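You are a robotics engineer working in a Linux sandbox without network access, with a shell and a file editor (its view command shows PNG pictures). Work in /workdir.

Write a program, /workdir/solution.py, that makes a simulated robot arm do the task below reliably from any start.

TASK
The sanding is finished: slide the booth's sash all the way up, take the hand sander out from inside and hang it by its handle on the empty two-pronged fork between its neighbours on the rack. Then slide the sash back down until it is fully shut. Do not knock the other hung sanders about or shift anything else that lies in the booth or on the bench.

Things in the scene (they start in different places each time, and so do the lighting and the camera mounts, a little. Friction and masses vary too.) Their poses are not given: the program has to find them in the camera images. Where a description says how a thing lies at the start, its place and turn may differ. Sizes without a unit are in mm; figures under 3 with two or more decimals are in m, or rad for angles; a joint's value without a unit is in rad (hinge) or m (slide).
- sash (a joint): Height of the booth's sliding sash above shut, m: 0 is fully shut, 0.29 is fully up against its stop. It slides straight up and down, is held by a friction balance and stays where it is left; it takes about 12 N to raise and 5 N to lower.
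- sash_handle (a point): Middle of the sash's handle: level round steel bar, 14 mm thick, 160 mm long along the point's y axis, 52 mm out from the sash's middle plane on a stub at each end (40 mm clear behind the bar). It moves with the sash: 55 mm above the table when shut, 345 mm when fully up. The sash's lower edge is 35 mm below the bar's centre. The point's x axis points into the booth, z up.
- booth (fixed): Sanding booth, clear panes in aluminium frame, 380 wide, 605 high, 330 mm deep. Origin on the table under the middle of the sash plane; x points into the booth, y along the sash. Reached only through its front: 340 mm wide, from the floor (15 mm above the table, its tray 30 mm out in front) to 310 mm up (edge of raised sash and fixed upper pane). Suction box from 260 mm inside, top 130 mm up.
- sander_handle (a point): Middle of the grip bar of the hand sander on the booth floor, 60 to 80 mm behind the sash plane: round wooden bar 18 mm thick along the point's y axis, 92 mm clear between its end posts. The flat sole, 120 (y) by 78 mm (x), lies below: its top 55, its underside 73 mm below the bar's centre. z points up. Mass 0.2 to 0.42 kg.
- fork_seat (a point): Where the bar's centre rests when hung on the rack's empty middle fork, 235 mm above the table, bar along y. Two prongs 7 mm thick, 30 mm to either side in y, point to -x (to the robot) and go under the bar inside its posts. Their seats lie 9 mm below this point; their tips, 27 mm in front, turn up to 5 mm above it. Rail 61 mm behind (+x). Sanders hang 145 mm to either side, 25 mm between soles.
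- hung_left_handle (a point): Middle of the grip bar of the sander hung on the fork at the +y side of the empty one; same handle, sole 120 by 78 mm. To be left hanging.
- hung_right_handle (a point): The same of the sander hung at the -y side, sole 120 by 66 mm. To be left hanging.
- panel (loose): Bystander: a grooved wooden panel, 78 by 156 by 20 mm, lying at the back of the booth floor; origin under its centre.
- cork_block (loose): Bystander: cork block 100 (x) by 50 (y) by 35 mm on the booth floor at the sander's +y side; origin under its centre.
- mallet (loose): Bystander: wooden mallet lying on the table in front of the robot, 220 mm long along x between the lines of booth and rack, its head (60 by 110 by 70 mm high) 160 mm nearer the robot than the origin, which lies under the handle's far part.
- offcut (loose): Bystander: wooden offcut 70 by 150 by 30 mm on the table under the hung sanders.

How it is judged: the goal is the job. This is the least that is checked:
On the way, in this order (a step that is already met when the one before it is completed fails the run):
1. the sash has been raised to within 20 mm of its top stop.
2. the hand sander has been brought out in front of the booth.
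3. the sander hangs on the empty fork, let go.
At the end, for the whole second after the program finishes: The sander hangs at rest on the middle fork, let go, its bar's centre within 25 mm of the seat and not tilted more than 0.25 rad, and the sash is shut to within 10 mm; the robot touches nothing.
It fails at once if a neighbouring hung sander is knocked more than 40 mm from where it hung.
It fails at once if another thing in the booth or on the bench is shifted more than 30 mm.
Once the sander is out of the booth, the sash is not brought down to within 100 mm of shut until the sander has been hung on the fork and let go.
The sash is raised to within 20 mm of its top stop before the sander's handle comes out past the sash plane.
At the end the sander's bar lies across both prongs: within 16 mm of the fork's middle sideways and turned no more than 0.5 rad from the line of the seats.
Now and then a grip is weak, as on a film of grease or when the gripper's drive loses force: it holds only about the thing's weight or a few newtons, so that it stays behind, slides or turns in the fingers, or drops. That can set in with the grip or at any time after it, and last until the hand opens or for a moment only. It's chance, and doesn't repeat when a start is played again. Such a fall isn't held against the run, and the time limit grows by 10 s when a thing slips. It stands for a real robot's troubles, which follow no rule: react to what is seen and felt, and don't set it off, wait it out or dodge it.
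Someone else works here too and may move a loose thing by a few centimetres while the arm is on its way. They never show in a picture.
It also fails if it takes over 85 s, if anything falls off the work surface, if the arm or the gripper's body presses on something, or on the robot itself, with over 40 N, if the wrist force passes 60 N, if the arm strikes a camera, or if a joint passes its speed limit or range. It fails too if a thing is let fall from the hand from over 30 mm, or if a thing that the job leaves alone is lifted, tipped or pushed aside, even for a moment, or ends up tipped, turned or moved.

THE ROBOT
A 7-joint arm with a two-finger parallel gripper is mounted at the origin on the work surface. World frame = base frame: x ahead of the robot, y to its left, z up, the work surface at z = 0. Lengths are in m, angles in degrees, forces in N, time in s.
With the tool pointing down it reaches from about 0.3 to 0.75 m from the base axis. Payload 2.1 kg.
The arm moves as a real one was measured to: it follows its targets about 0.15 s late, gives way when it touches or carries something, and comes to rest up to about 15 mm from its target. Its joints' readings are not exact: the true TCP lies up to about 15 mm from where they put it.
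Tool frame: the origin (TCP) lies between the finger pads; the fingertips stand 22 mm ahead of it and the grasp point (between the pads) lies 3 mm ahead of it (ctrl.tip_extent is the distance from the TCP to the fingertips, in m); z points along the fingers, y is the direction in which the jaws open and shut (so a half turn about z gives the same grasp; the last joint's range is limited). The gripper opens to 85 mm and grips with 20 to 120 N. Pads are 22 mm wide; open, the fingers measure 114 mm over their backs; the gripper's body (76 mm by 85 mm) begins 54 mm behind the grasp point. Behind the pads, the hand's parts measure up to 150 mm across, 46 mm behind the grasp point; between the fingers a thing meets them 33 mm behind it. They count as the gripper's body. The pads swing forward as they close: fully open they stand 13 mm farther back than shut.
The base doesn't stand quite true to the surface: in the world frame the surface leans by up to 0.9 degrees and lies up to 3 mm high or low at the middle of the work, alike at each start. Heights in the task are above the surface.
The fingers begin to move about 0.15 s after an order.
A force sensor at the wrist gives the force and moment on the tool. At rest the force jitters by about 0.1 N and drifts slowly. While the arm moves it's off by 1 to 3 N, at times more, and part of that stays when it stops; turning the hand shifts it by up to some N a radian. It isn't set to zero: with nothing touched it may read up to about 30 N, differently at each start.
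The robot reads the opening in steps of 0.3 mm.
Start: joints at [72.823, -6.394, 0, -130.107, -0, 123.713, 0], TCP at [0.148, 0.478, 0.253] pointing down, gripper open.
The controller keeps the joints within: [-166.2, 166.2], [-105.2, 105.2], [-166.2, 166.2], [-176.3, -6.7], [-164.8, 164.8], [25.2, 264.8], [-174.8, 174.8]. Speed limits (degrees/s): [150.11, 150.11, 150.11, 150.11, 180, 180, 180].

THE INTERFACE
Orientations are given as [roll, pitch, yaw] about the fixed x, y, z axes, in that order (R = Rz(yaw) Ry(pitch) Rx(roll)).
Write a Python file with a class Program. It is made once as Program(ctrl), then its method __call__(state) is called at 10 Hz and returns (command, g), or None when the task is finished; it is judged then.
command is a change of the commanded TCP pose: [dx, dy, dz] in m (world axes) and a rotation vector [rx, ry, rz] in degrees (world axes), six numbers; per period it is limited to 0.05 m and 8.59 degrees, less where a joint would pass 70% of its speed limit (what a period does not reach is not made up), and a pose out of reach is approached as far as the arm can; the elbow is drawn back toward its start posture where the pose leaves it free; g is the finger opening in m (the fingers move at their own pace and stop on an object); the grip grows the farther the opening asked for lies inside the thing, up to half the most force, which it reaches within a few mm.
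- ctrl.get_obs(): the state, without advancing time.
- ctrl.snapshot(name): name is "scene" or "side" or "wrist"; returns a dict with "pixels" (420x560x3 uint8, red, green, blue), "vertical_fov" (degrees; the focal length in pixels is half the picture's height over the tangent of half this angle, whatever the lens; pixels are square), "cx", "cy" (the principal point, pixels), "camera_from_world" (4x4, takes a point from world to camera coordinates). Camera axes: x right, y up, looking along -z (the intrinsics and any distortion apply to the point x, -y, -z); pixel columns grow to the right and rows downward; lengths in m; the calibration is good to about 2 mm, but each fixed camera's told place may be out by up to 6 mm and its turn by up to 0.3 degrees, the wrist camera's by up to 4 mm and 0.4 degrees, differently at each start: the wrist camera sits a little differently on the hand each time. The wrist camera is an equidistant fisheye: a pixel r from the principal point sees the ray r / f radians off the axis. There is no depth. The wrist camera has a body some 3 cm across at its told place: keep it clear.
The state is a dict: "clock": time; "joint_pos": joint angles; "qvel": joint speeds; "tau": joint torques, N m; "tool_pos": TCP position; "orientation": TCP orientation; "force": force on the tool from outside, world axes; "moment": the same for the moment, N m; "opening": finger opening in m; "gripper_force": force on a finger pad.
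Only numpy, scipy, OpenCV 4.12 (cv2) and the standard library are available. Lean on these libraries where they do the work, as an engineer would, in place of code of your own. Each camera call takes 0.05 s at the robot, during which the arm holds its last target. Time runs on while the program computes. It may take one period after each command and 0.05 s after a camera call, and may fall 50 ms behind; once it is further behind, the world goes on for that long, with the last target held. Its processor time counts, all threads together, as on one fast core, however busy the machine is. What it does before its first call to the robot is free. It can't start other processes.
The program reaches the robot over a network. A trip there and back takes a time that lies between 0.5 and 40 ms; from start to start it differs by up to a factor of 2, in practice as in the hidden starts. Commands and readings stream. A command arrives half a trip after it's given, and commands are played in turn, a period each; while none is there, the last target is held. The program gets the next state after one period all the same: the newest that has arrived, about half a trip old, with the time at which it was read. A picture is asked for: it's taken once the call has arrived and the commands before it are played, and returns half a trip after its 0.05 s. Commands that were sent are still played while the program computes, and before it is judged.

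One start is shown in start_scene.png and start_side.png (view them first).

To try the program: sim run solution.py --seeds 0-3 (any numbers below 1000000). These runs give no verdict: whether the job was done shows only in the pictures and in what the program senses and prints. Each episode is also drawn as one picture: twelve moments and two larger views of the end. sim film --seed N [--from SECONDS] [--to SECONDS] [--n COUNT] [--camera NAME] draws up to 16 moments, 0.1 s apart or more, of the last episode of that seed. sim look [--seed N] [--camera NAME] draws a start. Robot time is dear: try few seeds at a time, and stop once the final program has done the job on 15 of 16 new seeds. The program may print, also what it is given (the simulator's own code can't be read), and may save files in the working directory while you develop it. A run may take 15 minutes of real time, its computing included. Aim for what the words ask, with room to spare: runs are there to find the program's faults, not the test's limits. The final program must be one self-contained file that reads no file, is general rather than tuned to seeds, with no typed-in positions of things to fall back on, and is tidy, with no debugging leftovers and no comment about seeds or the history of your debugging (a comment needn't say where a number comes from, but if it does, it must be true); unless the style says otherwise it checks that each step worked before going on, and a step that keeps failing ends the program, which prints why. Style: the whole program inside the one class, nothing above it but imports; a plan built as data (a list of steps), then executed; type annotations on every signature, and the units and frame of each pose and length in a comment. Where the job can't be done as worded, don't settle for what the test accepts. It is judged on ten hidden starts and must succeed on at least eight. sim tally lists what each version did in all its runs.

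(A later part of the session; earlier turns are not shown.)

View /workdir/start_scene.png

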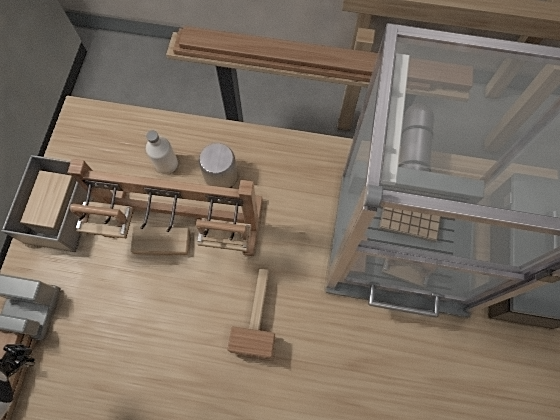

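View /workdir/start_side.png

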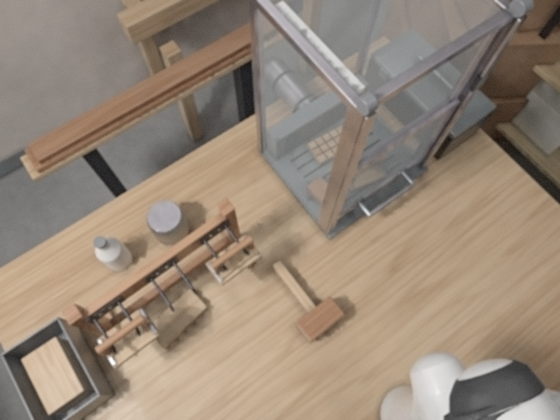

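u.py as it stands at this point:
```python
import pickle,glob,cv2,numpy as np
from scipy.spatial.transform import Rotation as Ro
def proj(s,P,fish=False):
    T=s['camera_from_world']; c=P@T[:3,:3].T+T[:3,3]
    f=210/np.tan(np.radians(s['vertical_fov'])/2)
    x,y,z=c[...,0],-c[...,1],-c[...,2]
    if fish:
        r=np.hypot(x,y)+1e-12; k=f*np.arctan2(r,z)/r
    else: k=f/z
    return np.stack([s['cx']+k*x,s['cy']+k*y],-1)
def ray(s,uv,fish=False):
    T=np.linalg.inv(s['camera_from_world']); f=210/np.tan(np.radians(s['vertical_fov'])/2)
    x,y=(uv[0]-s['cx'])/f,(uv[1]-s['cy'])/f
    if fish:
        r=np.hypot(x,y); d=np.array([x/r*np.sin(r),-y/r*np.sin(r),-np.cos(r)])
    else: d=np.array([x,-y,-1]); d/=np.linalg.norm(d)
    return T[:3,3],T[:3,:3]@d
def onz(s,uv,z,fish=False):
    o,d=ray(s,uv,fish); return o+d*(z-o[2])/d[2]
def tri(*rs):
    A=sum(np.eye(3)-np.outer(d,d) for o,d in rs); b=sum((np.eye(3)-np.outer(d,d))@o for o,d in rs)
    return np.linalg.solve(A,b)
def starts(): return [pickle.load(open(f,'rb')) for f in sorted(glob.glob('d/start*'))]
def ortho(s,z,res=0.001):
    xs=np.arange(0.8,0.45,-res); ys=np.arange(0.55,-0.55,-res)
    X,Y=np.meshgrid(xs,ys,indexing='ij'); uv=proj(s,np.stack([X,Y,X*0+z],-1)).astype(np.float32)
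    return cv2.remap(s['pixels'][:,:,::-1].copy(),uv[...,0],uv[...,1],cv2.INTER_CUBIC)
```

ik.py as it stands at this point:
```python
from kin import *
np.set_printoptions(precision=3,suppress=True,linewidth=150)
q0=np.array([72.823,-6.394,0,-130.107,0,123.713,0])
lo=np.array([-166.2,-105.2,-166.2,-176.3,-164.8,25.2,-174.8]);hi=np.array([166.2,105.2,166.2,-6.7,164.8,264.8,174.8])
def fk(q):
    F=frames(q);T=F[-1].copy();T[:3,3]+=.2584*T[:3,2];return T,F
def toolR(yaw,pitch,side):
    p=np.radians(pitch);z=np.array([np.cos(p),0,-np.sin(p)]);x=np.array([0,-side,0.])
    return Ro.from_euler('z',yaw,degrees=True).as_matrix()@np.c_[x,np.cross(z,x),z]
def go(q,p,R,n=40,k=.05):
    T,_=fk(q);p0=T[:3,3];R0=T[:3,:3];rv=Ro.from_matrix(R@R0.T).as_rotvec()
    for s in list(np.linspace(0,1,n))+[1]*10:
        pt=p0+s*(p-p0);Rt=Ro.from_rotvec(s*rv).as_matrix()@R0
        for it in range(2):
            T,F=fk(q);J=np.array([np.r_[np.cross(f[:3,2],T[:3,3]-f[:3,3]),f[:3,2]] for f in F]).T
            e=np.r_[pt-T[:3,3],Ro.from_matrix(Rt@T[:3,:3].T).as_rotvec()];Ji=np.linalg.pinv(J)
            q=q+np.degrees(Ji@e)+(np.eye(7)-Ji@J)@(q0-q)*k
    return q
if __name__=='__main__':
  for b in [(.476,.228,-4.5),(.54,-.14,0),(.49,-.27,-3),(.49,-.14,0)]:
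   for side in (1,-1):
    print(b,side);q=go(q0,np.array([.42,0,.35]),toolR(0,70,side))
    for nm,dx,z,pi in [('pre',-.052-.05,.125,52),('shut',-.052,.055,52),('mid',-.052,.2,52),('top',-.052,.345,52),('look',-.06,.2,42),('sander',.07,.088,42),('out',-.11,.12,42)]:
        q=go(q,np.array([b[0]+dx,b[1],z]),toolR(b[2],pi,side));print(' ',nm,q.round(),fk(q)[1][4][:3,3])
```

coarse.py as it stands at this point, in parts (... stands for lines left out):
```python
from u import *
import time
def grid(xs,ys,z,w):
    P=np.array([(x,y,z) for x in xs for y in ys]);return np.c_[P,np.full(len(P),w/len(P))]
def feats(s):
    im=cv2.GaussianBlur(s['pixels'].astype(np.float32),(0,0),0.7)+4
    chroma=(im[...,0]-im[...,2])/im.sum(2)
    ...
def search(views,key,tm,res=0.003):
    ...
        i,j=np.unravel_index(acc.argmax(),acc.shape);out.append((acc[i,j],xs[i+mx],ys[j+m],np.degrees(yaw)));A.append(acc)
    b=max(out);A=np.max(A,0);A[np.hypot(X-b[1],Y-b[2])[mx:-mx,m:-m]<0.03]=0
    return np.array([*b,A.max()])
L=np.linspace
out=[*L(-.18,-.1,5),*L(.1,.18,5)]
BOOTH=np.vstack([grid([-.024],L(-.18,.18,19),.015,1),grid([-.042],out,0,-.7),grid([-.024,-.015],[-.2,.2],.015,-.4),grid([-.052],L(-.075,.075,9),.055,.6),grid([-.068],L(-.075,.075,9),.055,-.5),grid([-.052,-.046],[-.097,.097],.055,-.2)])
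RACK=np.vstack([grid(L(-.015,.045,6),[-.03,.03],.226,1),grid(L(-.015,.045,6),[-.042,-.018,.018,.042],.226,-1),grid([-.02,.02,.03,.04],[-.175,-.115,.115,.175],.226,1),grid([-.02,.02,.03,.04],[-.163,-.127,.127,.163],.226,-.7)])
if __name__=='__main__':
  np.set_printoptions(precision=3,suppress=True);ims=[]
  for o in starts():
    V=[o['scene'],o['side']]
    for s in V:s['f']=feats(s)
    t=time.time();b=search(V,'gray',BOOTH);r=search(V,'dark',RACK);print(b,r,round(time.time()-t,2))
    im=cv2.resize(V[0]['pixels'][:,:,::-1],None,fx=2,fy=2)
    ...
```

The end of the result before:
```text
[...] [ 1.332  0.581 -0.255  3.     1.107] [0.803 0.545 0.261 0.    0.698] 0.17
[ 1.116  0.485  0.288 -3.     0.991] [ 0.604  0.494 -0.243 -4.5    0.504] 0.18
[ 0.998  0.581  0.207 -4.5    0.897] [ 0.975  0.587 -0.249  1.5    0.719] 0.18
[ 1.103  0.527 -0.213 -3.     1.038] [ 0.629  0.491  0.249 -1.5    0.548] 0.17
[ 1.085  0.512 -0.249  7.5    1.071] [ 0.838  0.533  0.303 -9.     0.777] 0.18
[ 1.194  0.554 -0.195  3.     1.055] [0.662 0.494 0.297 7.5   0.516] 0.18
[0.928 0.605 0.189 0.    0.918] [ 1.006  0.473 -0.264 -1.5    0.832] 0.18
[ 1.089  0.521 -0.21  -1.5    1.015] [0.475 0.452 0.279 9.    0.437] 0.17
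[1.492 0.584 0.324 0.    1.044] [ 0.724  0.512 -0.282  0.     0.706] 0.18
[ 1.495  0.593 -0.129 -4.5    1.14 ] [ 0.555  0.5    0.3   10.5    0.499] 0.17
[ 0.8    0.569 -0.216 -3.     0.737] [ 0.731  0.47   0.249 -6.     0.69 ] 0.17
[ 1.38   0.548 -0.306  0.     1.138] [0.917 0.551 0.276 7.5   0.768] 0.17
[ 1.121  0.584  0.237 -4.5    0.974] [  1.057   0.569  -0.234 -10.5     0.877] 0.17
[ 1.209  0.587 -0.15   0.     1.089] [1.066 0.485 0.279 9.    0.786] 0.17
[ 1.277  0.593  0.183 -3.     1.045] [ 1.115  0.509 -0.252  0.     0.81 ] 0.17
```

```bash
cd /workdir; cat > ex.py <<'E'
import numpy as np, cv2, pickle, time
from scipy.spatial.transform import Rotation as Ro
exec(open('u.py').read()); exec(open('coarse.py').read().split("if __name__")[0].replace('from u import *',''))
def toolR(yaw,pitch,side):
    p=np.radians(pitch);z=np.array([np.cos(p),0,-np.sin(p)]);x=np.array([0,-side,0.])
    return Ro.from_euler('z',yaw,degrees=True)*Ro.from_matrix(np.c_[x,np.cross(z,x),z])
class Program:
    def __init__(s, ctrl):
        s.c=ctrl; s.g=s.run(); s.log=[]; s.snaps=[]; s.o=0.085
    def __call__(s, st):
        s.st=st
        return next(s.g,None)
    def move(s,p,R,v=.2,w=50,hold=10):
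        p0,R0=s.p,s.R; rv=(R*R0.inv()).as_rotvec()
        n=int(max(np.linalg.norm(p-p0)/v,np.degrees(np.linalg.norm(rv))/w,.3)*15)+1
        for k in list(range(1,n+1))+[n]*hold:
            a=k/n;a=a*a*(3-2*a)
            pn=p0+a*(p-p0);Rn=Ro.from_rotvec(a*rv)*R0
            c=np.r_[pn-s.p,(Rn*s.R.inv()).as_rotvec(degrees=True)];s.p,s.R=pn,Rn
            s.log.append((s.st,s.p,s.R.as_matrix()))
            yield c,s.o
        st=s.st
        print(round(st['clock'],1),'err',((st['tool_pos']-p)*1e3).round(1),(Ro.from_euler('xyz',st['orientation'],degrees=True)*R.inv()).as_rotvec(degrees=True).round(2),st['joint_pos'].round(),st['force'].round(1),round(st['opening'],4))
    def snap(s,nm):
        s.snaps.append((nm,s.st,s.c.snapshot('wrist')))
    def run(s):
        V=[s.c.snapshot(n) for n in('scene','side')]
        for v in V:v['f']=feats(v)
        b=search(V,'gray',BOOTH);r=search(V,'dark',RACK);print(b,r)
        s.p=s.st['tool_pos'].copy();s.R=Ro.from_euler('xyz',s.st['orientation'],degrees=True)
        side=1
        def at(f,x,y,z): return Ro.from_euler('z',f[3],degrees=True).apply([x,y,z])+[f[1],f[2],0]
        s.snap('start')
        yield from s.move(np.array([.36,.15,.33]),toolR(0,75,side),hold=0)
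        for nm,f,x,y,z,pi,o in [('b0',b,-.14,0,.2,55,.085),('b1',b,-.11,0,.14,55,.085),('b2',b,-.11,0,.14,55,.05),('b3',b,-.11,-.05,.14,45,.03),('b4',b,-.09,0,.32,55,0.0),('r0',r,-.10,0,.33,45,.085),('r1',r,-.06,0,.29,45,.085),('r2',r,-.08,-.05,.29,40,.085),('r3',r,-.08,.10,.3,42,.085),('r4',r,-.08,-.145,.3,42,.085)]:
            s.o=o
            yield from s.move(at(f,x,y,z),toolR(f[3],pi,side)); s.snap(nm)
        f=f'd/ex_{time.time():.3f}.pkl';print(f)
        pickle.dump((s.log,s.snaps,b,r,V),open(f,'wb'))
E
sim run ex.py --seeds 0-1 | tee ex.log;  awk '/^seed/{s=$2+0} /d\/ex/{printf "mv %s d/ex_%03d.pkl\n",$1,s}' ex.log | sh
python3 -c "
from u import *
for k in (0,1):
  log,sn,b,r,V=pickle.load(open(f'd/ex_00{k}.pkl','rb'))
  I=[x[2]['pixels'][:,:,::-1] for x in sn[1:]]+[sn[0][2]['pixels'][:,:,::-1]]*2
  cv2.imwrite(f'big{k}.png',np.vstack([np.hstack(I[i:i+4]) for i in (0,4,8)]))
"
```

View /workdir/big0.png

View /workdir/big1.png

```text
seed 0: ran (29.32 s, 0.14 s of it while the program computed)
  peaks (forces smoothed over 0.04 s; joint_speed as a share of its limit): {'wrist_N': 1.53, 'joint_speed': 0.69}
  printed:
    [ 0.87276763  0.578       0.228      -4.5         0.84338295] [ 0.56728941  0.599      -0.237      -1.5         0.44776982]
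    5.2 err [-0.7  4.1 -3.5] [0.35 0.24 2.44] [  22.  -41.    4. -153.   -4.  126.  114.] [ 2.5  0.4 -8.3] 0.0851
    7.6 err [-3.7 -3.4 -2.1] [-1.56  1.1   0.26] [ -11.  -15.   42. -154.  -45.  166.  168.] [ 2.1  0.9 -7.9] 0.0851
    9.3 err [-6.8  0.6 13. ] [-0.35  0.85 -0.68] [ -58.  -18.   86. -151.  -43.  177.  170.] [ 2.2  0.7 -7.9] 0.0851
    10.8 err [-6.5  0.2 12. ] [-0.27  1.09 -0.67] [ -58.  -20.   88. -152.  -34.  178.  163.] [ 2.1  0.6 -7.8] 0.0498
    12.4 err [-6.2 -0.2 10.7] [-0.32  0.96 -0.72] [ -60.  -38.   89. -162.  -25.  198.  162.] [ 2.  1. -8.] 0.0298
    15.0 err [-5.2  1.2 11.6] [ 0.05 -0.84  0.61] [  -2.  -23.   31. -144.  -17.  154.  138.] [ 2.3  0.8 -7.9] 0.0
    19.6 err [-6.3  3.2 10.4] [ 0.19  0.1  -0.03] [  16.  -30.  -45. -151.    4.  169.   55.] [ 2.5  1.  -7.8] 0.0851
    21.2 err [-7.9  0.5  8.6] [-0.21  0.88 -0.22] [  33.  -20.  -57. -146.   19.  175.   44.] [ 2.2  0.9 -7.8] 0.0851
    22.7 err [-6.1 -0.3 11.5] [-0.37  1.24 -0.18] [  38.  -27.  -68. -146.   20.  178.   34.] [ 2.2  1.  -7.9] 0.0851
    25.0 err [-3.6  2.2 11.6] [-0.43  0.59  1.13] [  18.  -24.  -31. -157.   23.  183.   51.] [ 2.2  0.9 -7.9] 0.0851
    28.0 err [-8.7 -1.5 11.4] [-1.56  0.67 -1.68] [  45.  -26.  -82. -135.   19.  169.   30.] [ 2.1  0.9 -8. ] 0.0851
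    d/ex_1799222826.182.pkl
seed 1: ran (30.53 s, 0.15 s of it while the program computed)
  peaks (forces smoothed over 0.04 s; joint_speed as a share of its limit): {'wrist_N': 1.43, 'joint_speed': 0.67}
  printed:
    [ 1.43385553  0.572      -0.138       4.5         1.06715894] [ 0.91118282  0.482       0.315      -4.5         0.69852787]
    5.2 err [-0.7  4.1 -3.5] [0.35 0.24 2.44] [  22.  -41.    4. -153.   -4.  126.  114.] [-1.4 -2.3 -2.4] 0.0851
    8.8 err [-5.3  0.4 -1.7] [-0.23  1.18 -0.28] [  20.  -27.  -51. -167.  -15.  177.   67.] [-1.8 -2.7 -2.6] 0.0851
    10.5 err [-5.6 -0.8 -1.6] [-0.36  1.34 -0.19] [  60.  -18.  -87. -163.   -3.  191.   58.] [-1.4 -2.7 -2.6] 0.0851
    12.0 err [-6.2 -2.4 -2.9] [-0.79  1.6  -0.28] [  61.  -18.  -85. -163.    4.  191.   52.] [-1.2 -2.9 -2.8] 0.0498
    13.6 err [-7.1 -0.9 -2.2] [-0.59  1.73  0.08] [  64.  -33.  -98. -162.    5.  199.   35.] [-1.4 -2.7 -3. ] 0.0298
    16.2 err [ 1.7 -2.1  0.5] [-1.42 -0.68  0.34] [   2.  -28.  -22. -153.    9.  160.   57.] [-1.7 -2.6 -2.9] 0.0
    20.8 err [ 0.8  0.7 -0.7] [-0.75 -0.52  1.26] [  -5.  -41.   54. -151.   -8.  154.  149.] [-1.6 -2.8 -3. ] 0.0851
    22.4 err [-2.1 -3.  -1.8] [-1.54  0.61  0.3 ] [ -15.  -32.   59. -149.  -22.  160.  159.] [-1.5 -2.6 -3.1] 0.0851
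    23.9 err [ 0.5 -0.4 -1.5] [-1.86  1.07 -0.15] [  -8.  -40.   52. -159.  -25.  165.  162.] [-1.4 -2.2 -3.3] 0.0851
    26.2 err [-2.2 -0.   0.1] [-0.64  0.16  1.67] [ -26.  -30.   78. -136.  -25.  154.  169.] [-1.3 -2.5 -3.2] 0.0851
    29.2 err [ 1.3 -0.5 -2.5] [-0.79  1.16 -1.31] [   3.  -46.   30. -170.  -26.  166.  151.] [-1.5 -2.3 -3.3] 0.0851
    d/ex_1799222829.869.pkl
seed 0 drawn, picture: /workdir/pics/film_26_0.png
seed 1 drawn, picture: /workdir/pics/film_26_1.png
2 run
```

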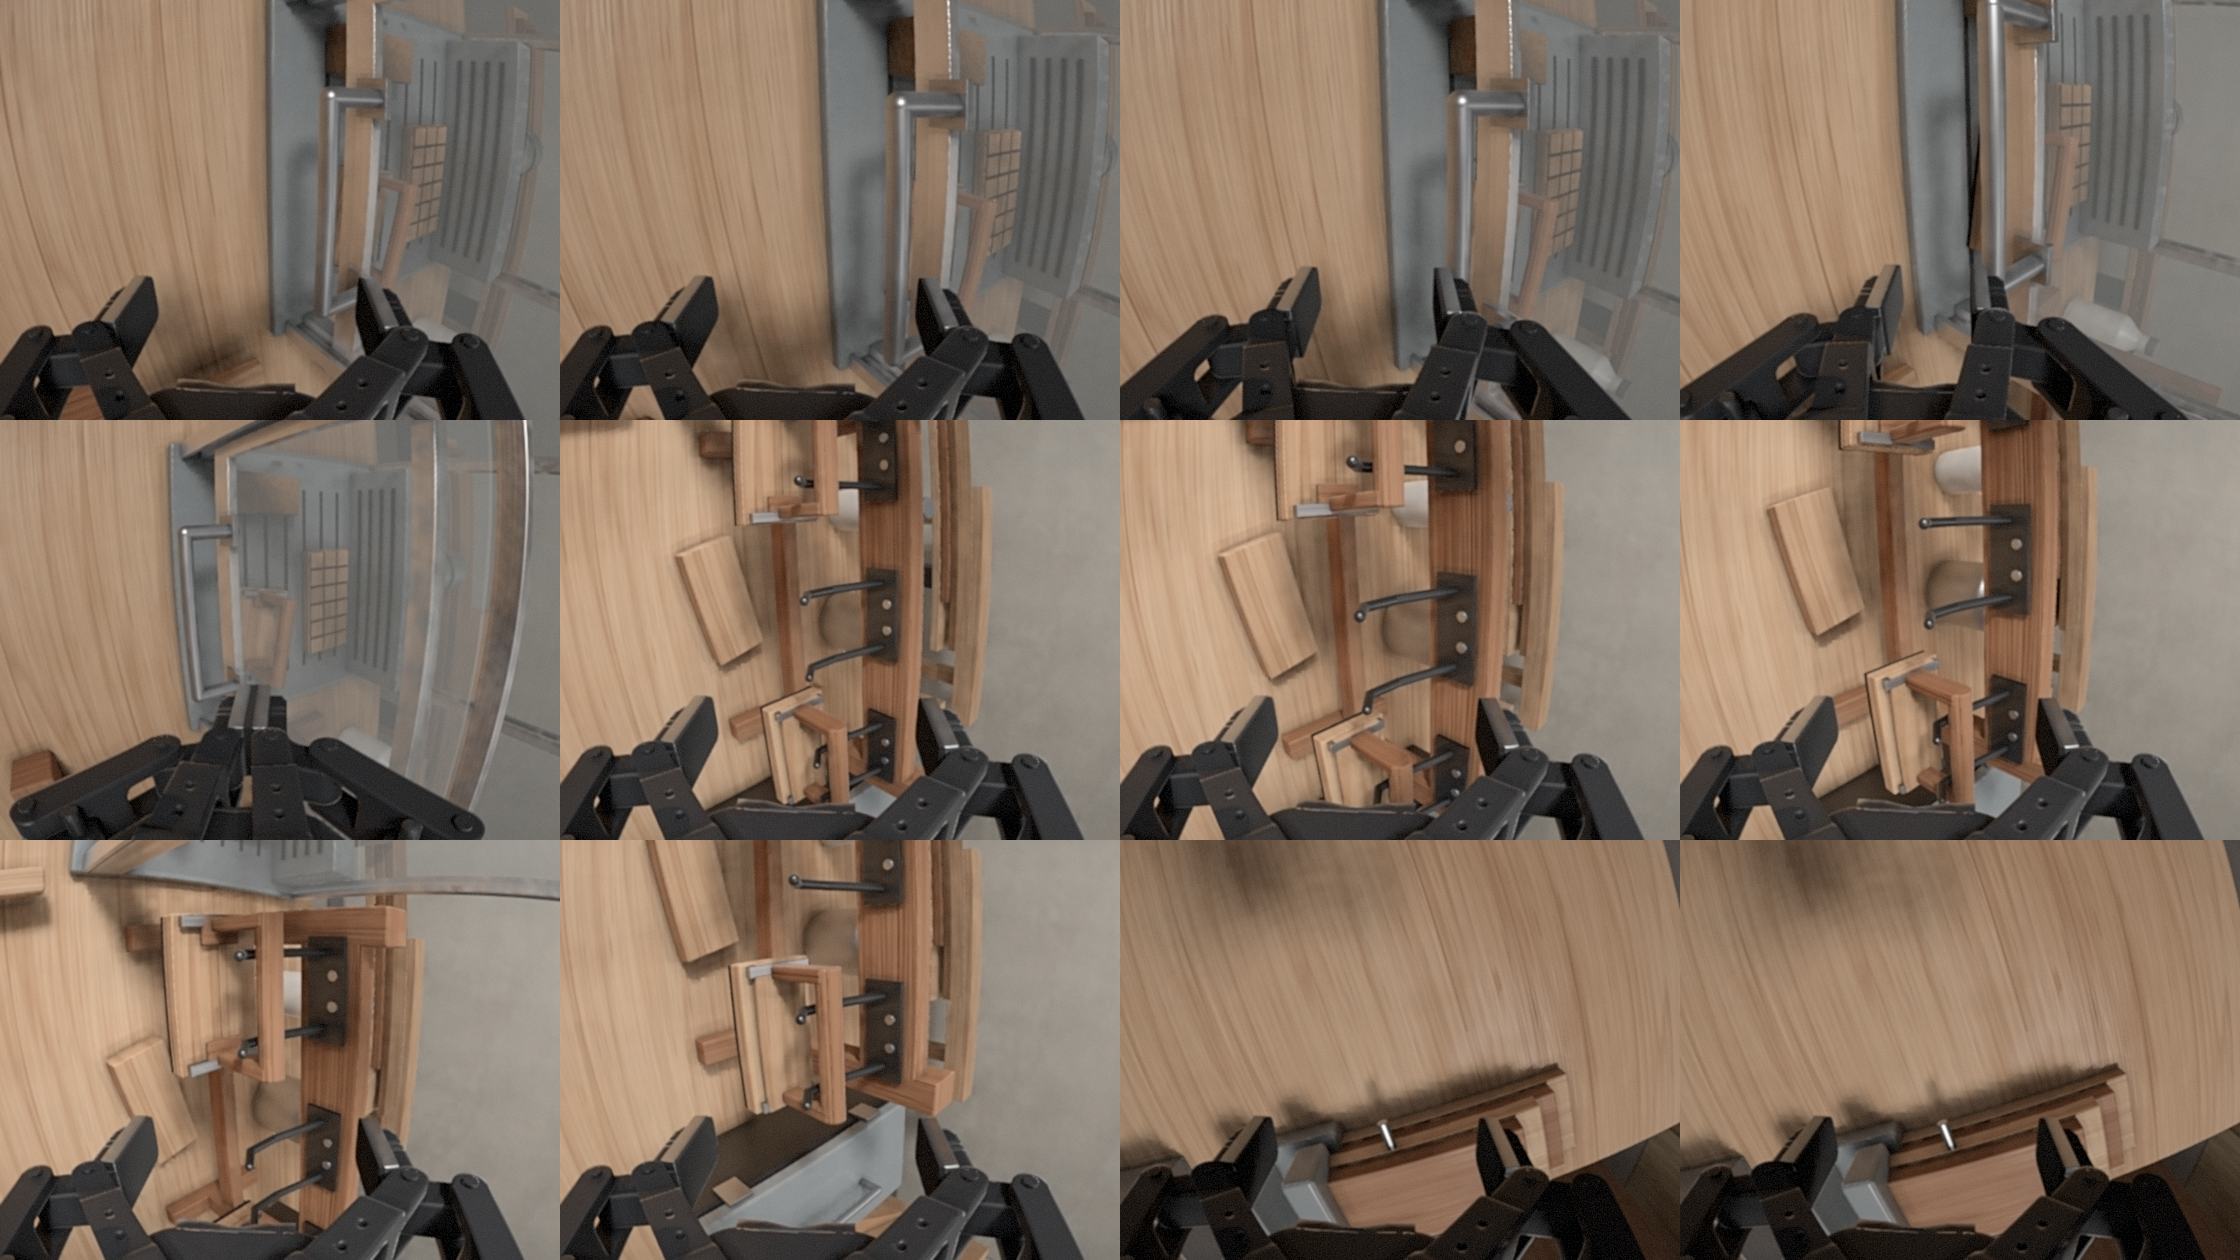

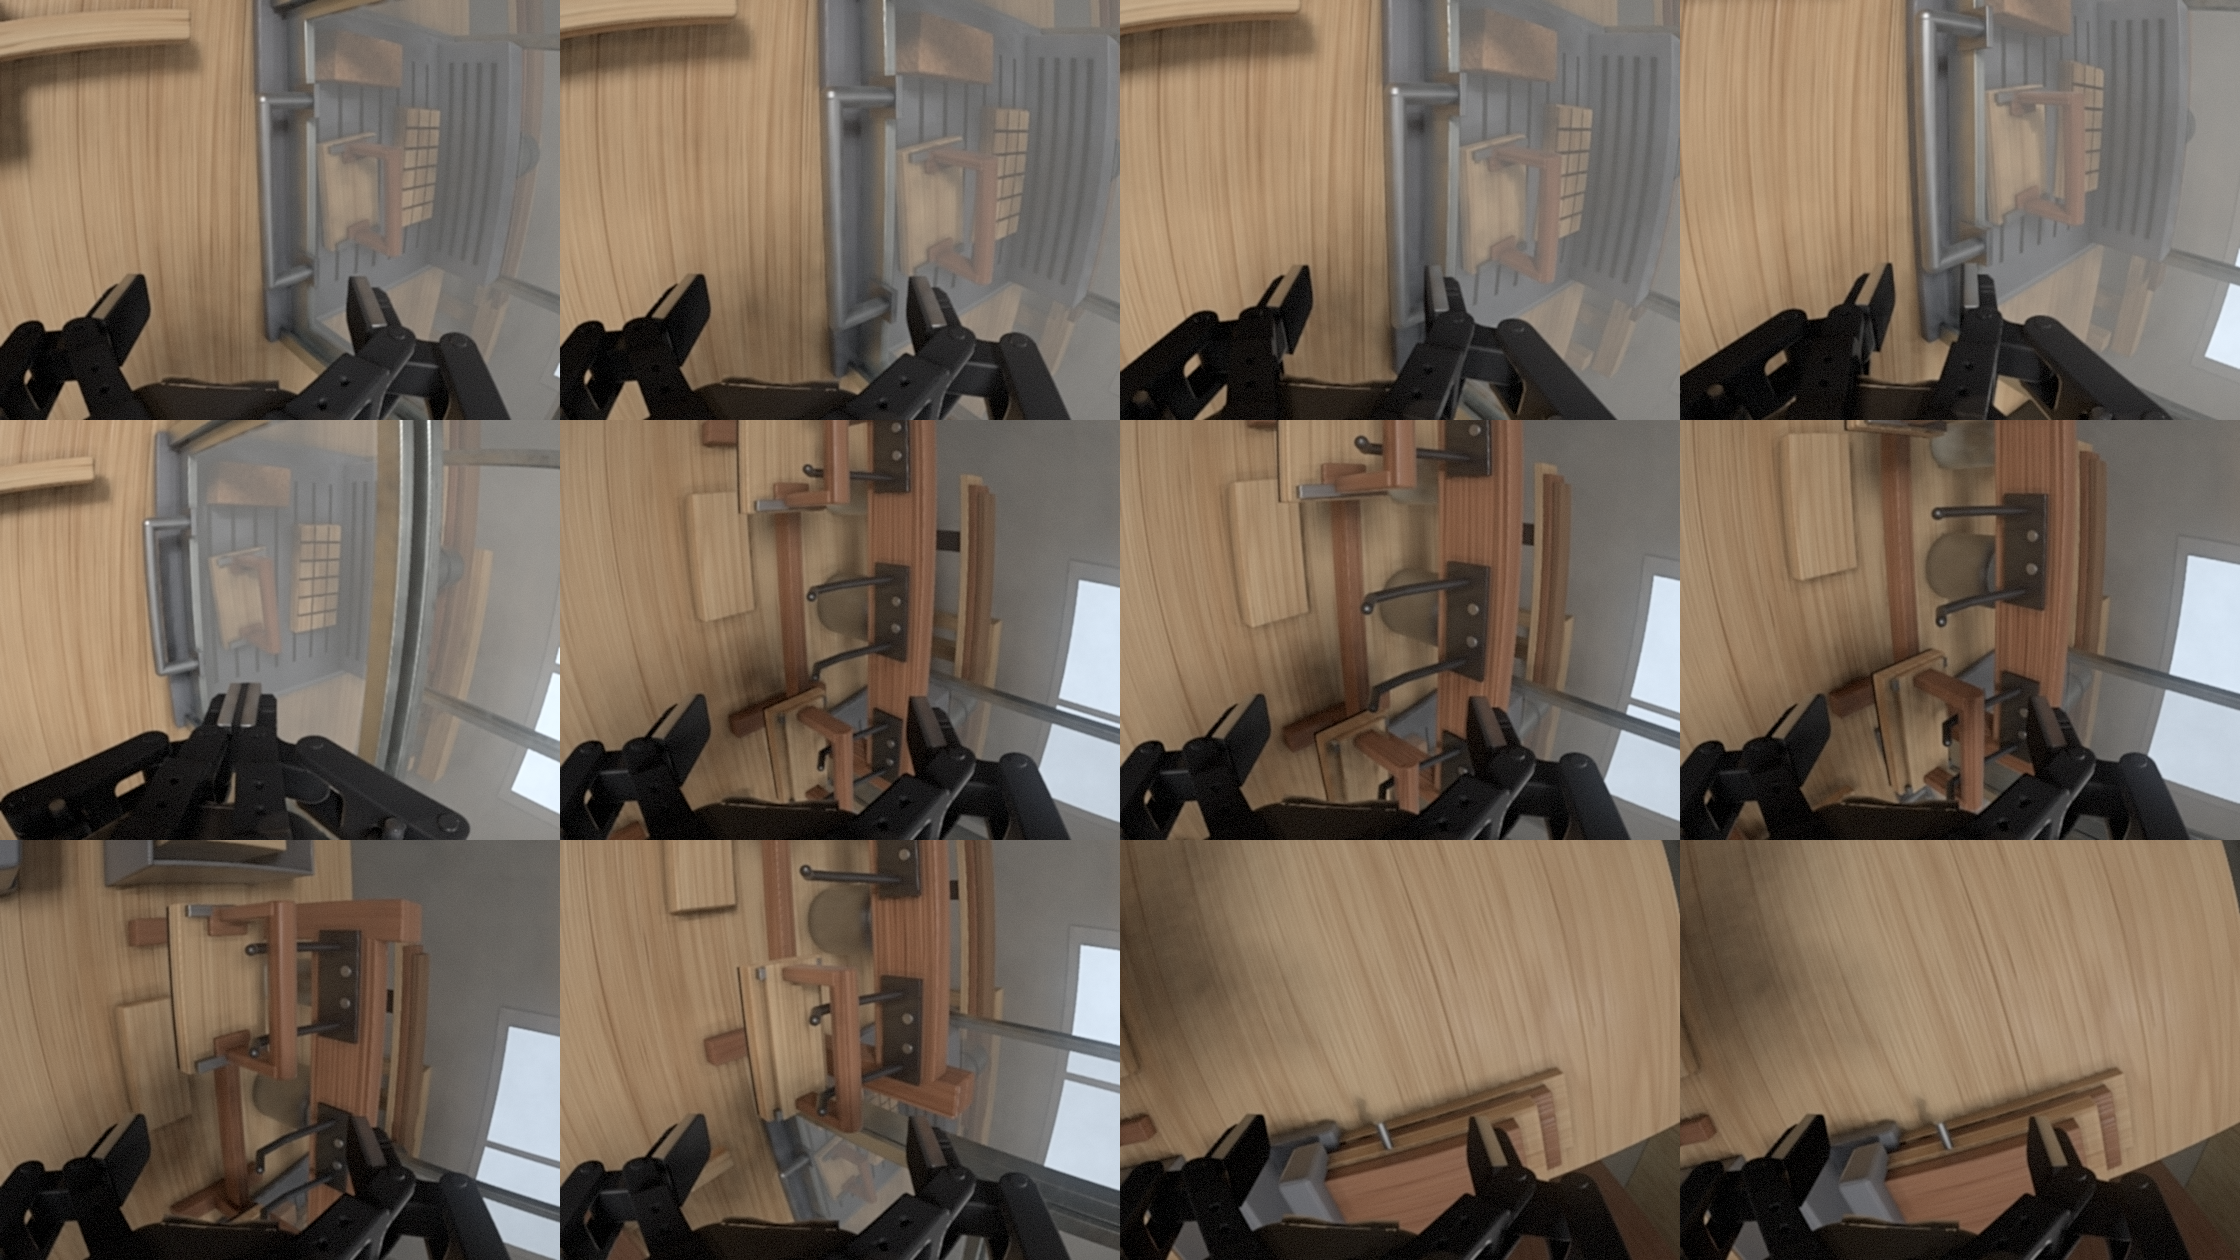

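View /workdir/pics/film_26_0.png

```bash
cd /workdir; python3 -c "
from u import *
from ik import *
log,sn,b,r,V=pickle.load(open('d/ex_000.pkl','rb'))
for st,p,R in log[40:130:1]:
  print(round(st['clock'],2),(p*1e3).round(1),((st['tool_pos']-p)*1e3).round(1),(Ro.from_euler('xyz',st['orientation'],degrees=True)*Ro.from_matrix(R).inv()).as_rotvec(degrees=True).round(1),st['joint_pos'].round(1),st['force'].round(1))
for s in (0,1):
 log,sn,b,r,V=pickle.load(open(f'd/ex_00{s}.pkl','rb'))
 for k in (0,.002,.005,.01,.02,.05):
  q=q0.copy();E=[];Q=[]
  for st,pt,Rt in log:
    for it in range(2):
      T,F=fk(q);J=np.array([np.r_[np.cross(f[:3,2],T[:3,3]-f[:3,3]),f[:3,2]] for f in F]).T
      e=np.r_[pt-T[:3,3],Ro.from_matrix(Rt@T[:3,:3].T).as_rotvec()];Ji=np.linalg.pinv(J)
      q=q+np.degrees(Ji@e)+(np.eye(7)-Ji@J)@(q0-q)*k/2
    Q.append(q)
  Q=np.array(Q);M=np.array([l[0]['joint_pos'] for l in log]);print(k,np.abs(Q[:-3]-M[3:]).mean(0))
"
```

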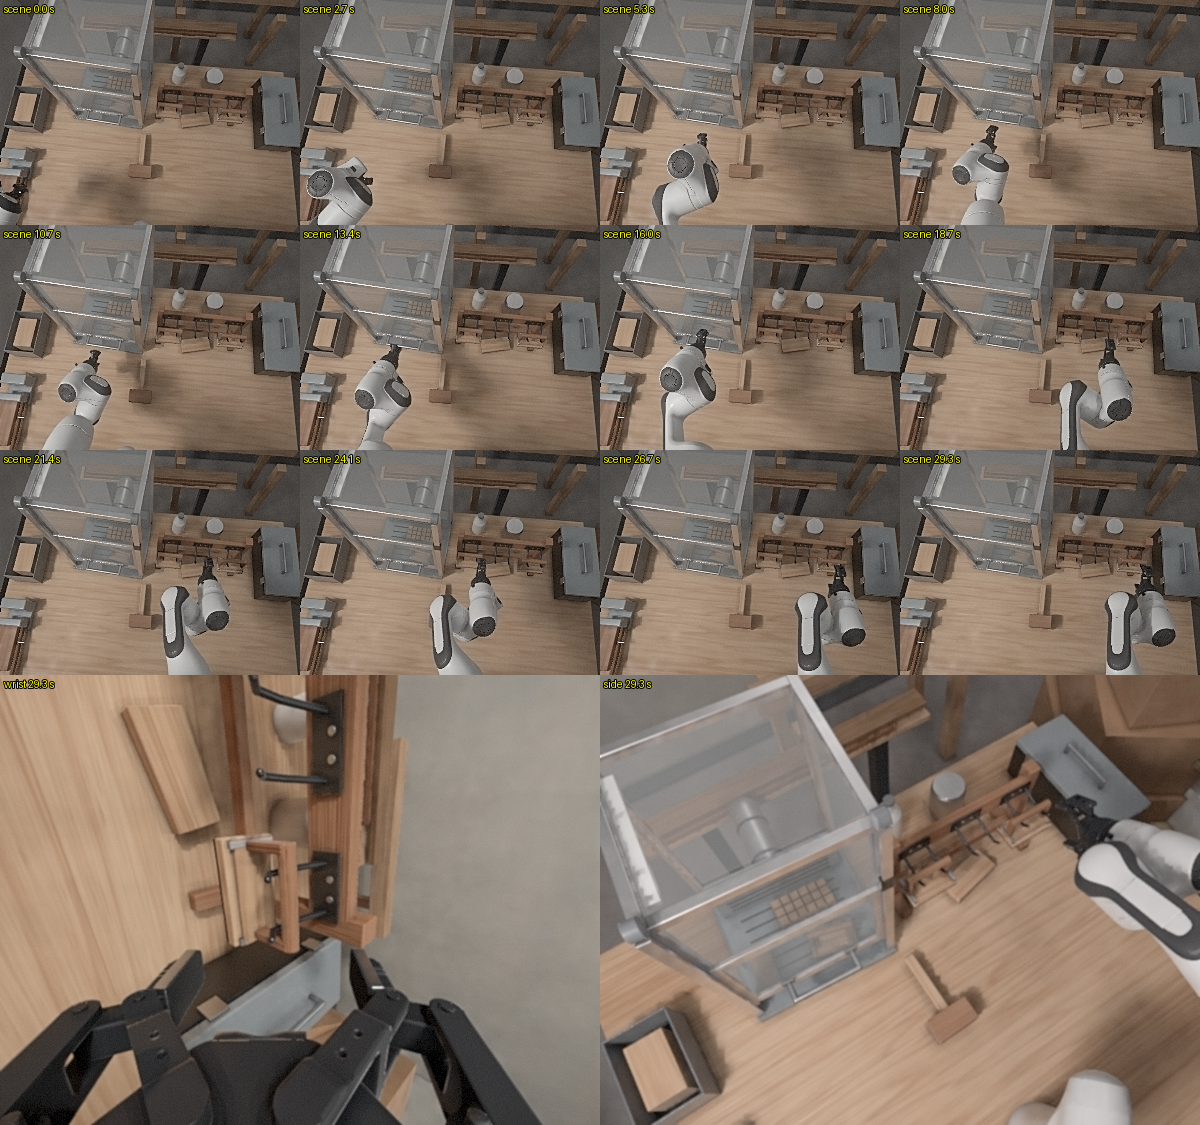

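```text
4.31 [344.9 173.3 324.4] [-8.5 19.8 -5.8] [-1.1  1.  10.6] [  29.1  -40.1    2.7 -153.6   -3.1  126.3  100.5] [ 3.1  1.3 -8.4]
4.41 [348.2 168.1 325.6] [-8.  18.2 -6.1] [-0.9  0.9  9.8] [  27.8  -40.3    2.9 -153.6   -3.2  126.3  102.8] [ 2.3  1.9 -7.9]
4.51 [351.2 163.5 326.7] [-7.6 16.4 -6.4] [-0.8  0.9  9.1] [  26.7  -40.4    3.  -153.6   -3.3  126.3  104.9] [ 3.2  1.1 -8.4]
4.61 [353.8 159.5 327.7] [-7.1 14.6 -6.7] [-0.7  0.8  8.2] [  25.7  -40.5    3.2 -153.6   -3.3  126.3  106.9] [ 2.9  1.3 -8.1]
4.71 [356.  156.2 328.5] [-6.3 12.9 -6.5] [-0.5  0.7  7.4] [  24.7  -40.5    3.3 -153.5   -3.4  126.3  108.7] [ 2.4  0.4 -7.8]
4.81 [357.7 153.5 329.1] [-5.1 11.3 -5.9] [-0.3  0.6  6.4] [  23.9  -40.5    3.4 -153.4   -3.5  126.3  110.3] [ 2.5  0.4 -8.3]
4.91 [359.  151.6 329.6] [-4.   9.5 -5.2] [-0.1  0.5  5.5] [  23.3  -40.5    3.4 -153.2   -3.5  126.3  111.6] [ 3.1  0.7 -8. ]
5.01 [359.7 150.4 329.9] [-2.8  7.7 -4.6] [0.  0.4 4.4] [  22.7  -40.5    3.5 -153.1   -3.6  126.3  112.8] [ 3.   0.6 -8.1]
5.11 [360. 150. 330.] [-1.6  5.7 -4. ] [0.2 0.3 3.4] [  22.3  -40.5    3.5 -153.1   -3.7  126.3  113.7] [ 1.9  0.8 -8.5]
5.21 [361.1 151.3 328.1] [-1.8  2.8 -1.6] [0.4 0.5 2.5] [  22.   -40.5    3.6 -153.    -3.7  126.3  114.5] [ 2.5  0.4 -8.3]
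5.31 [364.3 154.9 322.8] [-4.5 -1.6  3.9] [0.5 1.3 2.1] [  21.9  -40.5    3.6 -153.    -3.7  126.3  114.9] [ 2.7  0.7 -8.4]
5.41 [369.3 160.5 314.7] [-9.4 -7.2 12.1] [0.5 2.5 2.1] [  21.9  -40.5    3.6 -153.    -3.8  126.3  115.3] [ 2.3  1.  -8.4]
5.51 [375.5 167.6 304.2] [-16.1 -13.3  21.6] [0.3 4.1 2.2] [  21.9  -40.4    3.9 -153.    -4.   126.3  115.9] [ 2.2  0.1 -7.5]
5.61 [382.9 175.9 292.1] [-22.1 -18.2  30. ] [0.1 5.6 2.3] [  21.9  -39.8    4.6 -153.2   -4.4  127.3  117. ] [ 2.2  0.8 -6.8]
5.71 [390.9 185.  278.8] [-25.5 -21.1  34.6] [-0.1  6.5  2.4] [  21.7  -38.6    5.7 -154.1   -5.   130.1  118.6] [ 2.8 -0.5 -6.5]
5.81 [399.2 194.5 265. ] [-27.7 -23.   35.9] [-0.2  7.   2.4] [  21.2  -36.9    7.1 -155.2   -6.1  134.2  120.9] [ 2.9  0.3 -7.2]
5.91 [407.6 204.  251.2] [-28.8 -24.2  35.9] [-0.4  7.3  2.4] [  20.4  -34.6    9.  -156.4   -7.6  138.9  123.7] [ 2.8  0.1 -7.5]
6.01 [415.6 213.  237.9] [-28.8 -24.6  35.4] [-0.6  7.3  2.3] [  19.   -32.1   11.4 -157.3   -9.7  143.8  127.2] [ 2.5  1.3 -7.1]
6.11 [422.9 221.3 225.8] [-27.9 -24.1  33.9] [-0.8  6.9  2.2] [  16.9  -29.3   14.3 -157.8  -12.8  148.7  131.5] [ 2.5  1.  -7.6]
6.21 [429.2 228.5 215.3] [-26.  -22.6  31. ] [-1.1  6.3  1.9] [  13.7  -26.4   18.  -158.   -16.8  153.4  136.7] [ 1.4  0.2 -7.4]
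6.31 [434.1 234.1 207.2] [-23.9 -20.3  25.4] [-1.3  5.5  1.7] [   9.5  -23.5   22.5 -158.   -21.9  157.6  142.8] [ 1.3  0.1 -8. ]
6.41 [437.3 237.7 201.9] [-21.7 -17.4  17.6] [-1.5  4.5  1.4] [   4.3  -21.1   27.5 -157.8  -28.1  161.2  149.6] [ 1.9  0.8 -8.5]
6.51 [438.4 239.  200. ] [-17.4 -12.8   9.4] [-1.6  3.2  1.1] [  -1.1  -19.    32.7 -156.9  -34.5  163.5  156.5] [ 0.6  0.5 -8.8]
6.61 [438.4 239.  200. ] [-12.2  -8.1   2.6] [-1.7  2.1  0.7] [  -6.   -17.3   37.2 -155.8  -40.1  164.8  162.5] [ 1.8  1.  -8.5]
6.71 [438.4 239.  200. ] [-7.9 -5.1 -1.4] [-1.7  1.4  0.4] [  -9.4  -16.2   40.3 -154.8  -43.7  165.3  166.2] [ 2.8  1.2 -8. ]
6.81 [438.4 239.  200. ] [-5.  -4.1 -2.6] [-1.6  1.2  0.2] [ -11.   -15.6   41.7 -154.3  -45.1  165.5  167.5] [ 2.3  0.6 -8.3]
6.91 [438.4 239.  200. ] [-3.6 -4.  -2.3] [-1.6  1.1  0.2] [ -11.4  -15.5   42.  -154.1  -45.3  165.6  167.7] [ 2.   1.  -7.6]
7.01 [438.4 239.  200. ] [-3.5 -3.7 -2. ] [-1.6  1.1  0.2] [ -11.5  -15.5   42.  -154.   -45.4  165.6  167.7] [ 2.   0.7 -7.7]
7.11 [438.4 239.  200. ] [-3.6 -3.4 -2.1] [-1.6  1.1  0.3] [ -11.5  -15.5   42.1 -154.   -45.4  165.6  167.7] [ 1.9  1.  -7.9]
7.21 [438.4 239.  200. ] [-3.7 -3.4 -2.1] [-1.6  1.1  0.3] [ -11.5  -15.5   42.1 -154.   -45.4  165.6  167.7] [ 2.   0.8 -7.9]
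7.31 [438.4 239.  200. ] [-3.7 -3.4 -2.1] [-1.6  1.1  0.3] [ -11.5  -15.5   42.1 -154.   -45.4  165.6  167.7] [ 2.1  0.9 -7.9]
7.41 [438.4 239.  200. ] [-3.7 -3.4 -2.1] [-1.6  1.1  0.3] [ -11.5  -15.5   42.1 -154.   -45.4  165.6  167.7] [ 1.9  0.8 -7.8]
7.51 [438.4 239.  200. ] [-3.7 -3.4 -2.1] [-1.6  1.1  0.3] [ -11.5  -15.5   42.1 -154.   -45.4  165.6  167.7] [ 2.  1. -8.]
7.61 [440.6 238.8 195.6] [-5.9 -3.2  2.3] [-1.6  1.1  0.3] [ -11.5  -15.5   42.1 -154.   -45.4  165.6  167.7] [ 2.1  0.9 -7.9]
7.77 [446.2 238.4 184.4] [-11.4  -2.8  13.4] [-1.6  1.1  0.3] [ -11.5  -15.5   42.1 -154.   -45.4  165.6  167.7] [ 2.1  0.9 -7.7]
7.87 [453.4 237.8 170. ] [-18.2  -2.8  27. ] [-1.7  0.9  0.3] [ -12.4  -15.5   42.9 -154.   -46.1  165.7  168.4] [ 2.2  0.8 -6.8]
7.97 [460.6 237.2 155.6] [-23.3  -3.5  36.4] [-2.1  0.5  0.2] [ -16.9  -15.2   47.1 -153.7  -48.2  166.5  170.4] [ 1.7  0.9 -7. ]
8.07 [466.1 236.8 144.4] [-25.3  -3.3  38.3] [-2.1  0.5  0.1] [ -25.5  -14.9   55.1 -153.2  -49.4  168.3  172. ] [ 1.3  1.5 -8.1]
8.17 [468.3 236.6 140. ] [-21.9  -1.9  33.8] [-1.7  0.7  0.3] [ -35.7  -14.8   64.5 -152.5  -49.4  170.7  172.4] [ 1.2  0.7 -7.6]
8.27 [468.3 236.6 140. ] [-15.8  -0.1  24.8] [-1.1  0.9  0.7] [ -46.   -15.1   74.1 -151.6  -49.4  173.2  172.5] [ 2.7  1.2 -8. ]
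8.37 [468.3 236.6 140. ] [-11.3  -0.7  16.7] [-0.8  1.2  0.8] [ -53.9  -15.6   81.2 -151.   -49.2  175.2  172.5] [ 2.4 -0.  -8.5]
8.47 [468.3 236.6 140. ] [-9.8 -2.1 12. ] [-0.6  1.3  0.5] [ -57.5  -16.3   84.5 -151.   -48.6  176.3  172.5] [ 2.2  0.3 -8.3]
8.57 [468.3 236.6 140. ] [-9.6 -1.6 10.9] [-0.5  1.3  0.2] [ -58.2  -16.8   85.4 -151.   -47.9  176.5  172.5] [ 2.5  0.7 -8.2]
8.67 [468.3 236.6 140. ] [-9.6 -0.4 11. ] [-0.4  1.1 -0.1] [ -58.2  -17.2   85.8 -151.   -47.1  176.6  172.5] [ 2.   0.6 -8.2]
8.77 [468.3 236.6 140. ] [-9.2  0.  11.3] [-0.3  1.  -0.4] [ -58.2  -17.5   85.9 -151.   -46.4  176.6  172.5] [ 2.5  0.9 -8.1]
8.87 [468.3 236.6 140. ] [-8.4  0.  11.9] [-0.3  0.9 -0.6] [ -58.3  -17.8   86.  -151.   -45.7  176.7  172.1] [ 2.   0.8 -8.2]
8.97 [468.3 236.6 140. ] [-7.7  0.2 12.4] [-0.3  0.8 -0.7] [ -58.2  -18.    86.1 -151.   -44.9  176.8  171.5] [ 1.9  0.4 -7.7]
9.07 [468.3 236.6 140. ] [-7.2  0.4 12.8] [-0.3  0.8 -0.7] [ -58.2  -18.1   86.2 -151.   -44.2  176.8  170.9] [ 1.8  0.5 -8. ]
9.17 [468.3 236.6 140. ] [-6.8  0.6 13.1] [-0.4  0.8 -0.7] [ -58.2  -18.2   86.3 -151.   -43.5  176.8  170.4] [ 2.1  0.7 -8. ]
9.27 [468.3 236.6 140. ] [-6.8  0.6 13. ] [-0.3  0.8 -0.7] [ -58.2  -18.4   86.4 -151.1  -42.7  176.9  169.8] [ 2.2  0.7 -7.9]
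9.43 [468.3 236.6 140. ] [-6.9  0.5 12.8] [-0.4  0.9 -0.7] [ -58.2  -18.6   86.5 -151.2  -41.7  177.1  169. ] [ 2.1  0.8 -7.8]
9.53 [468.3 236.6 140. ] [-6.8  0.4 12.7] [-0.3  0.9 -0.7] [ -58.2  -18.7   86.6 -151.3  -41.3  177.2  168.6] [ 2.2  0.7 -8.1]
9.62 [468.3 236.6 140. ] [-6.8  0.4 12.7] [-0.3  0.9 -0.7] [ -58.2  -18.8   86.6 -151.3  -40.6  177.3  168.1] [ 2.3  0.8 -7.8]
9.72 [468.3 236.6 140. ] [-6.8  0.4 12.6] [-0.3  0.9 -0.7] [ -58.2  -18.9   86.7 -151.4  -40.   177.4  167.6] [ 2.   0.6 -8.1]
9.82 [468.3 236.6 140. ] [-6.8  0.4 12.5] [-0.3  1.  -0.7] [ -58.2  -19.    86.8 -151.5  -39.4  177.4  167.1] [ 2.2  0.5 -8. ]
9.93 [468.3 236.6 140. ] [-6.7  0.4 12.5] [-0.3  1.  -0.7] [ -58.2  -19.1   86.9 -151.6  -38.7  177.5  166.6] [ 2.3  0.6 -8. ]
10.03 [468.3 236.6 140. ] [-6.7  0.4 12.4] [-0.3  1.  -0.7] [ -58.2  -19.2   87.  -151.6  -38.2  177.6  166.1] [ 2.   0.7 -8.1]
10.12 [468.3 236.6 140. ] [-6.7  0.3 12.4] [-0.3  1.  -0.7] [ -58.2  -19.3   87.  -151.7  -37.6  177.7  165.6] [ 2.1  0.8 -8. ]
10.22 [468.3 236.6 140. ] [-6.6  0.3 12.3] [-0.3  1.  -0.7] [ -58.2  -19.4   87.1 -151.7  -37.   177.8  165.2] [ 2.   0.8 -7.8]
10.32 [468.3 236.6 140. ] [-6.6  0.3 12.3] [-0.3  1.  -0.7] [ -58.2  -19.5   87.2 -151.8  -36.5  177.8  164.8] [ 2.1  0.7 -7.7]
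10.43 [468.3 236.6 140. ] [-6.6  0.3 12.2] [-0.3  1.  -0.7] [ -58.2  -19.6   87.3 -151.9  -36.   177.9  164.4] [ 2.3  0.6 -7.8]
10.53 [468.3 236.6 140. ] [-6.5  0.3 12.2] [-0.3  1.1 -0.7] [ -58.2  -19.6   87.3 -151.9  -35.5  177.9  164. ] [ 2.1  0.7 -7.8]
10.62 [468.3 236.6 140. ] [-6.5  0.2 12.1] [-0.3  1.1 -0.7] [ -58.2  -19.7   87.4 -152.   -35.   178.   163.6] [ 2.1  0.7 -7.8]
10.72 [468.3 236.6 140. ] [-6.5  0.2 12.1] [-0.3  1.1 -0.7] [ -58.2  -19.8   87.5 -152.   -34.5  178.1  163.2] [ 2.1  0.6 -7.8]
10.82 [467.9 231.4 140. ] [-6.1  5.4 12. ] [-0.2  2.1 -0.7] [ -58.2  -19.9   87.5 -152.   -34.   178.1  162.8] [ 2.1  0.6 -7.8]
10.99 [467.  219.1 140. ] [-5.  17.7 12. ] [ 0.   4.6 -0.7] [ -58.2  -20.    87.6 -152.1  -33.4  178.2  162.3] [ 2.2  1.1 -7.9]
11.09 [465.8 204.3 140. ] [-4.8 32.1 11.3] [ 0.5  7.5 -0.6] [ -58.3  -20.2   87.6 -152.4  -33.1  178.8  162.2] [ 3.   0.9 -7.7]
11.19 [464.8 192.  140. ] [-7.  40.8  8.6] [ 1.2  9.5 -0.4] [ -58.3  -21.3   87.4 -153.8  -32.7  181.2  162.2] [ 1.9  2.7 -8. ]
11.29 [464.4 186.8 140. ] [-10.4  35.4   4.9] [ 2.   9.3 -0.2] [ -58.7  -23.8   87.  -156.2  -31.9  185.7  162.2] [ 1.7  0.9 -7.8]
11.39 [464.4 186.8 140. ] [-12.9  20.7   2.9] [ 2.3  7.3 -0.2] [ -59.6  -27.6   87.  -159.   -30.6  191.2  162.2] [ 1.9  0.1 -8.7]
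11.49 [464.4 186.8 140. ] [-13.    7.5   4.3] [ 1.9  4.9 -0.3] [ -60.1  -31.6   87.1 -161.1  -29.2  195.5  162.2] [ 1.5  0.  -9.9]
11.59 [464.4 186.8 140. ] [-11.3   1.5   6.9] [ 0.8  3.  -0.2] [ -60.2  -34.8   87.6 -162.   -27.9  197.6  162.2] [ 1.4  0.4 -7.9]
11.69 [464.4 186.8 140. ] [-8.9  0.4  8.8] [-0.2  1.9 -0. ] [ -60.2  -36.7   88.1 -162.   -27.1  198.1  162.2] [ 2.   0.5 -7.5]
11.79 [464.4 186.8 140. ] [-7.8 -0.3  9.5] [-0.7  1.4 -0.1] [ -60.2  -37.6   88.4 -162.   -26.6  198.3  162.2] [ 2.1  0.8 -8.2]
11.89 [464.4 186.8 140. ] [-7.3 -0.7  9.9] [-0.7  1.2 -0.2] [ -60.2  -37.7   88.5 -162.   -26.4  198.3  162.2] [ 2.4  0.6 -8.3]
11.99 [464.4 186.8 140. ] [-6.9 -0.8 10.3] [-0.6  1.2 -0.4] [ -60.2  -37.7   88.5 -162.   -26.1  198.3  162.2] [ 2.3  0.8 -8. ]
12.09 [464.4 186.8 140. ] [-6.7 -0.7 10.4] [-0.5  1.1 -0.5] [ -60.2  -37.7   88.5 -162.   -25.9  198.3  162.2] [ 2.4  0.9 -8. ]
12.19 [464.4 186.8 140. ] [-6.6 -0.5 10.4] [-0.4  1.1 -0.7] [ -60.2  -37.7   88.6 -162.   -25.6  198.3  162.2] [ 2.1  0.8 -8.2]
12.29 [464.4 186.8 140. ] [-6.4 -0.3 10.5] [-0.3  1.  -0.7] [ -60.2  -37.7   88.7 -162.   -25.3  198.3  162.1] [ 2.   1.  -8.1]
12.39 [464.7 187.4 142.3] [-6.5 -0.8  8.4] [-0.3  0.8 -0.7] [ -60.2  -37.7   88.8 -162.   -25.   198.3  161.8] [ 2.  1. -8.]
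12.56 [465.6 189.1 148.7] [-7.  -2.5  2.2] [-0.4  0.4 -0.7] [ -60.2  -37.7   88.9 -162.   -24.5  198.3  161.5] [ 2.1  1.1 -8. ]
12.66 [466.9 191.8 158.7] [-8.  -5.2 -7.4] [-0.5 -0.2 -0.7] [ -60.2  -37.7   88.9 -162.   -24.4  198.3  161.3] [ 2.4  0.8 -7.9]
12.76 [468.6 195.3 171.6] [ -8.9  -7.8 -17.6] [-0.6 -1.2 -0.5] [ -59.7  -37.7   88.5 -162.   -24.2  198.3  160.9] [ 1.7  0.7 -9. ]
12.86 [470.6 199.3 186.7] [ -7.8  -9.1 -22.3] [-0.4 -2.8 -0. ] [ -58.   -37.4   86.4 -161.8  -24.2  197.9  160.2] [ 1.3  0.4 -9.2]
12.96 [472.8 203.8 203.4] [ -5.5 -10.7 -23.3] [-0.7 -4.5 -0.1] [ -54.7  -36.5   82.7 -161.3  -24.2  195.5  158.9] [ 2.3  0.1 -7.9]
13.06 [475.2 208.5 221. ] [ -3.9 -10.9 -22.1] [-0.9 -5.7 -0.3] [ -49.8  -34.8   77.6 -160.4  -24.2  191.6  157.2] [ 2.2  0.9 -8. ]
13.16 [477.5 213.3 239. ] [ -3.7 -10.6 -20.4] [-0.9 -6.3 -0.4] [ -43.7  -32.7   71.3 -159.2  -24.2  186.8  155.2] [ 2.7  0.8 -7.6]
13.26 [479.9 218.1 256.6] [ -4.6 -10.8 -19.1] [-0.9 -6.5 -0.5] [ -36.8  -30.4   64.3 -157.9  -24.2  181.8  152.9] [ 1.9  1.4 -7.9]
13.36 [482.1 222.5 273.3] [ -5.5 -11.3 -18.6] [-0.9 -6.2 -0.4] [ -29.8  -28.4   57.3 -156.3  -24.1  176.8  150.5] [ 2.8  0.6 -8.2]
13.46 [484.1 226.6 288.4] [ -5.9 -11.6 -18.4] [-0.7 -5.6 -0.4] [ -23.4  -26.8   51.  -154.4  -22.8  172.2  147.7] [ 2.   1.1 -6.7]
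0 [ 5.563  7.529  7.492  2.405 22.816  6.421 16.871]
0.002 [ 6.492  3.885  6.812  1.781 15.571  2.848 12.877]
0.005 [5.196 2.042 5.132 1.069 6.881 2.453 5.592]
0.01 [ 6.196  2.329  6.523  1.007 11.271  2.696  8.763]
0.02 [ 7.85   4.644  9.782  1.815 24.884  2.563 19.276]
0.05 [ 8.756  5.124 11.686  1.75  29.874  2.609 23.26 ]
0 [3.685 1.976 4.986 0.77  8.428 1.462 6.915]
0.002 [3.428 2.599 4.781 0.827 9.276 1.695 6.868]
0.005 [ 3.446  3.682  4.951  0.833 11.903  1.721  8.634]
0.01 [ 3.633  5.044  5.202  0.746 15.469  1.496 11.287]
0.02 [ 4.36   6.415  6.245  0.771 20.823  1.452 15.019]
0.05 [ 5.454  7.681  7.857  1.026 26.347  1.64  19.084]
```

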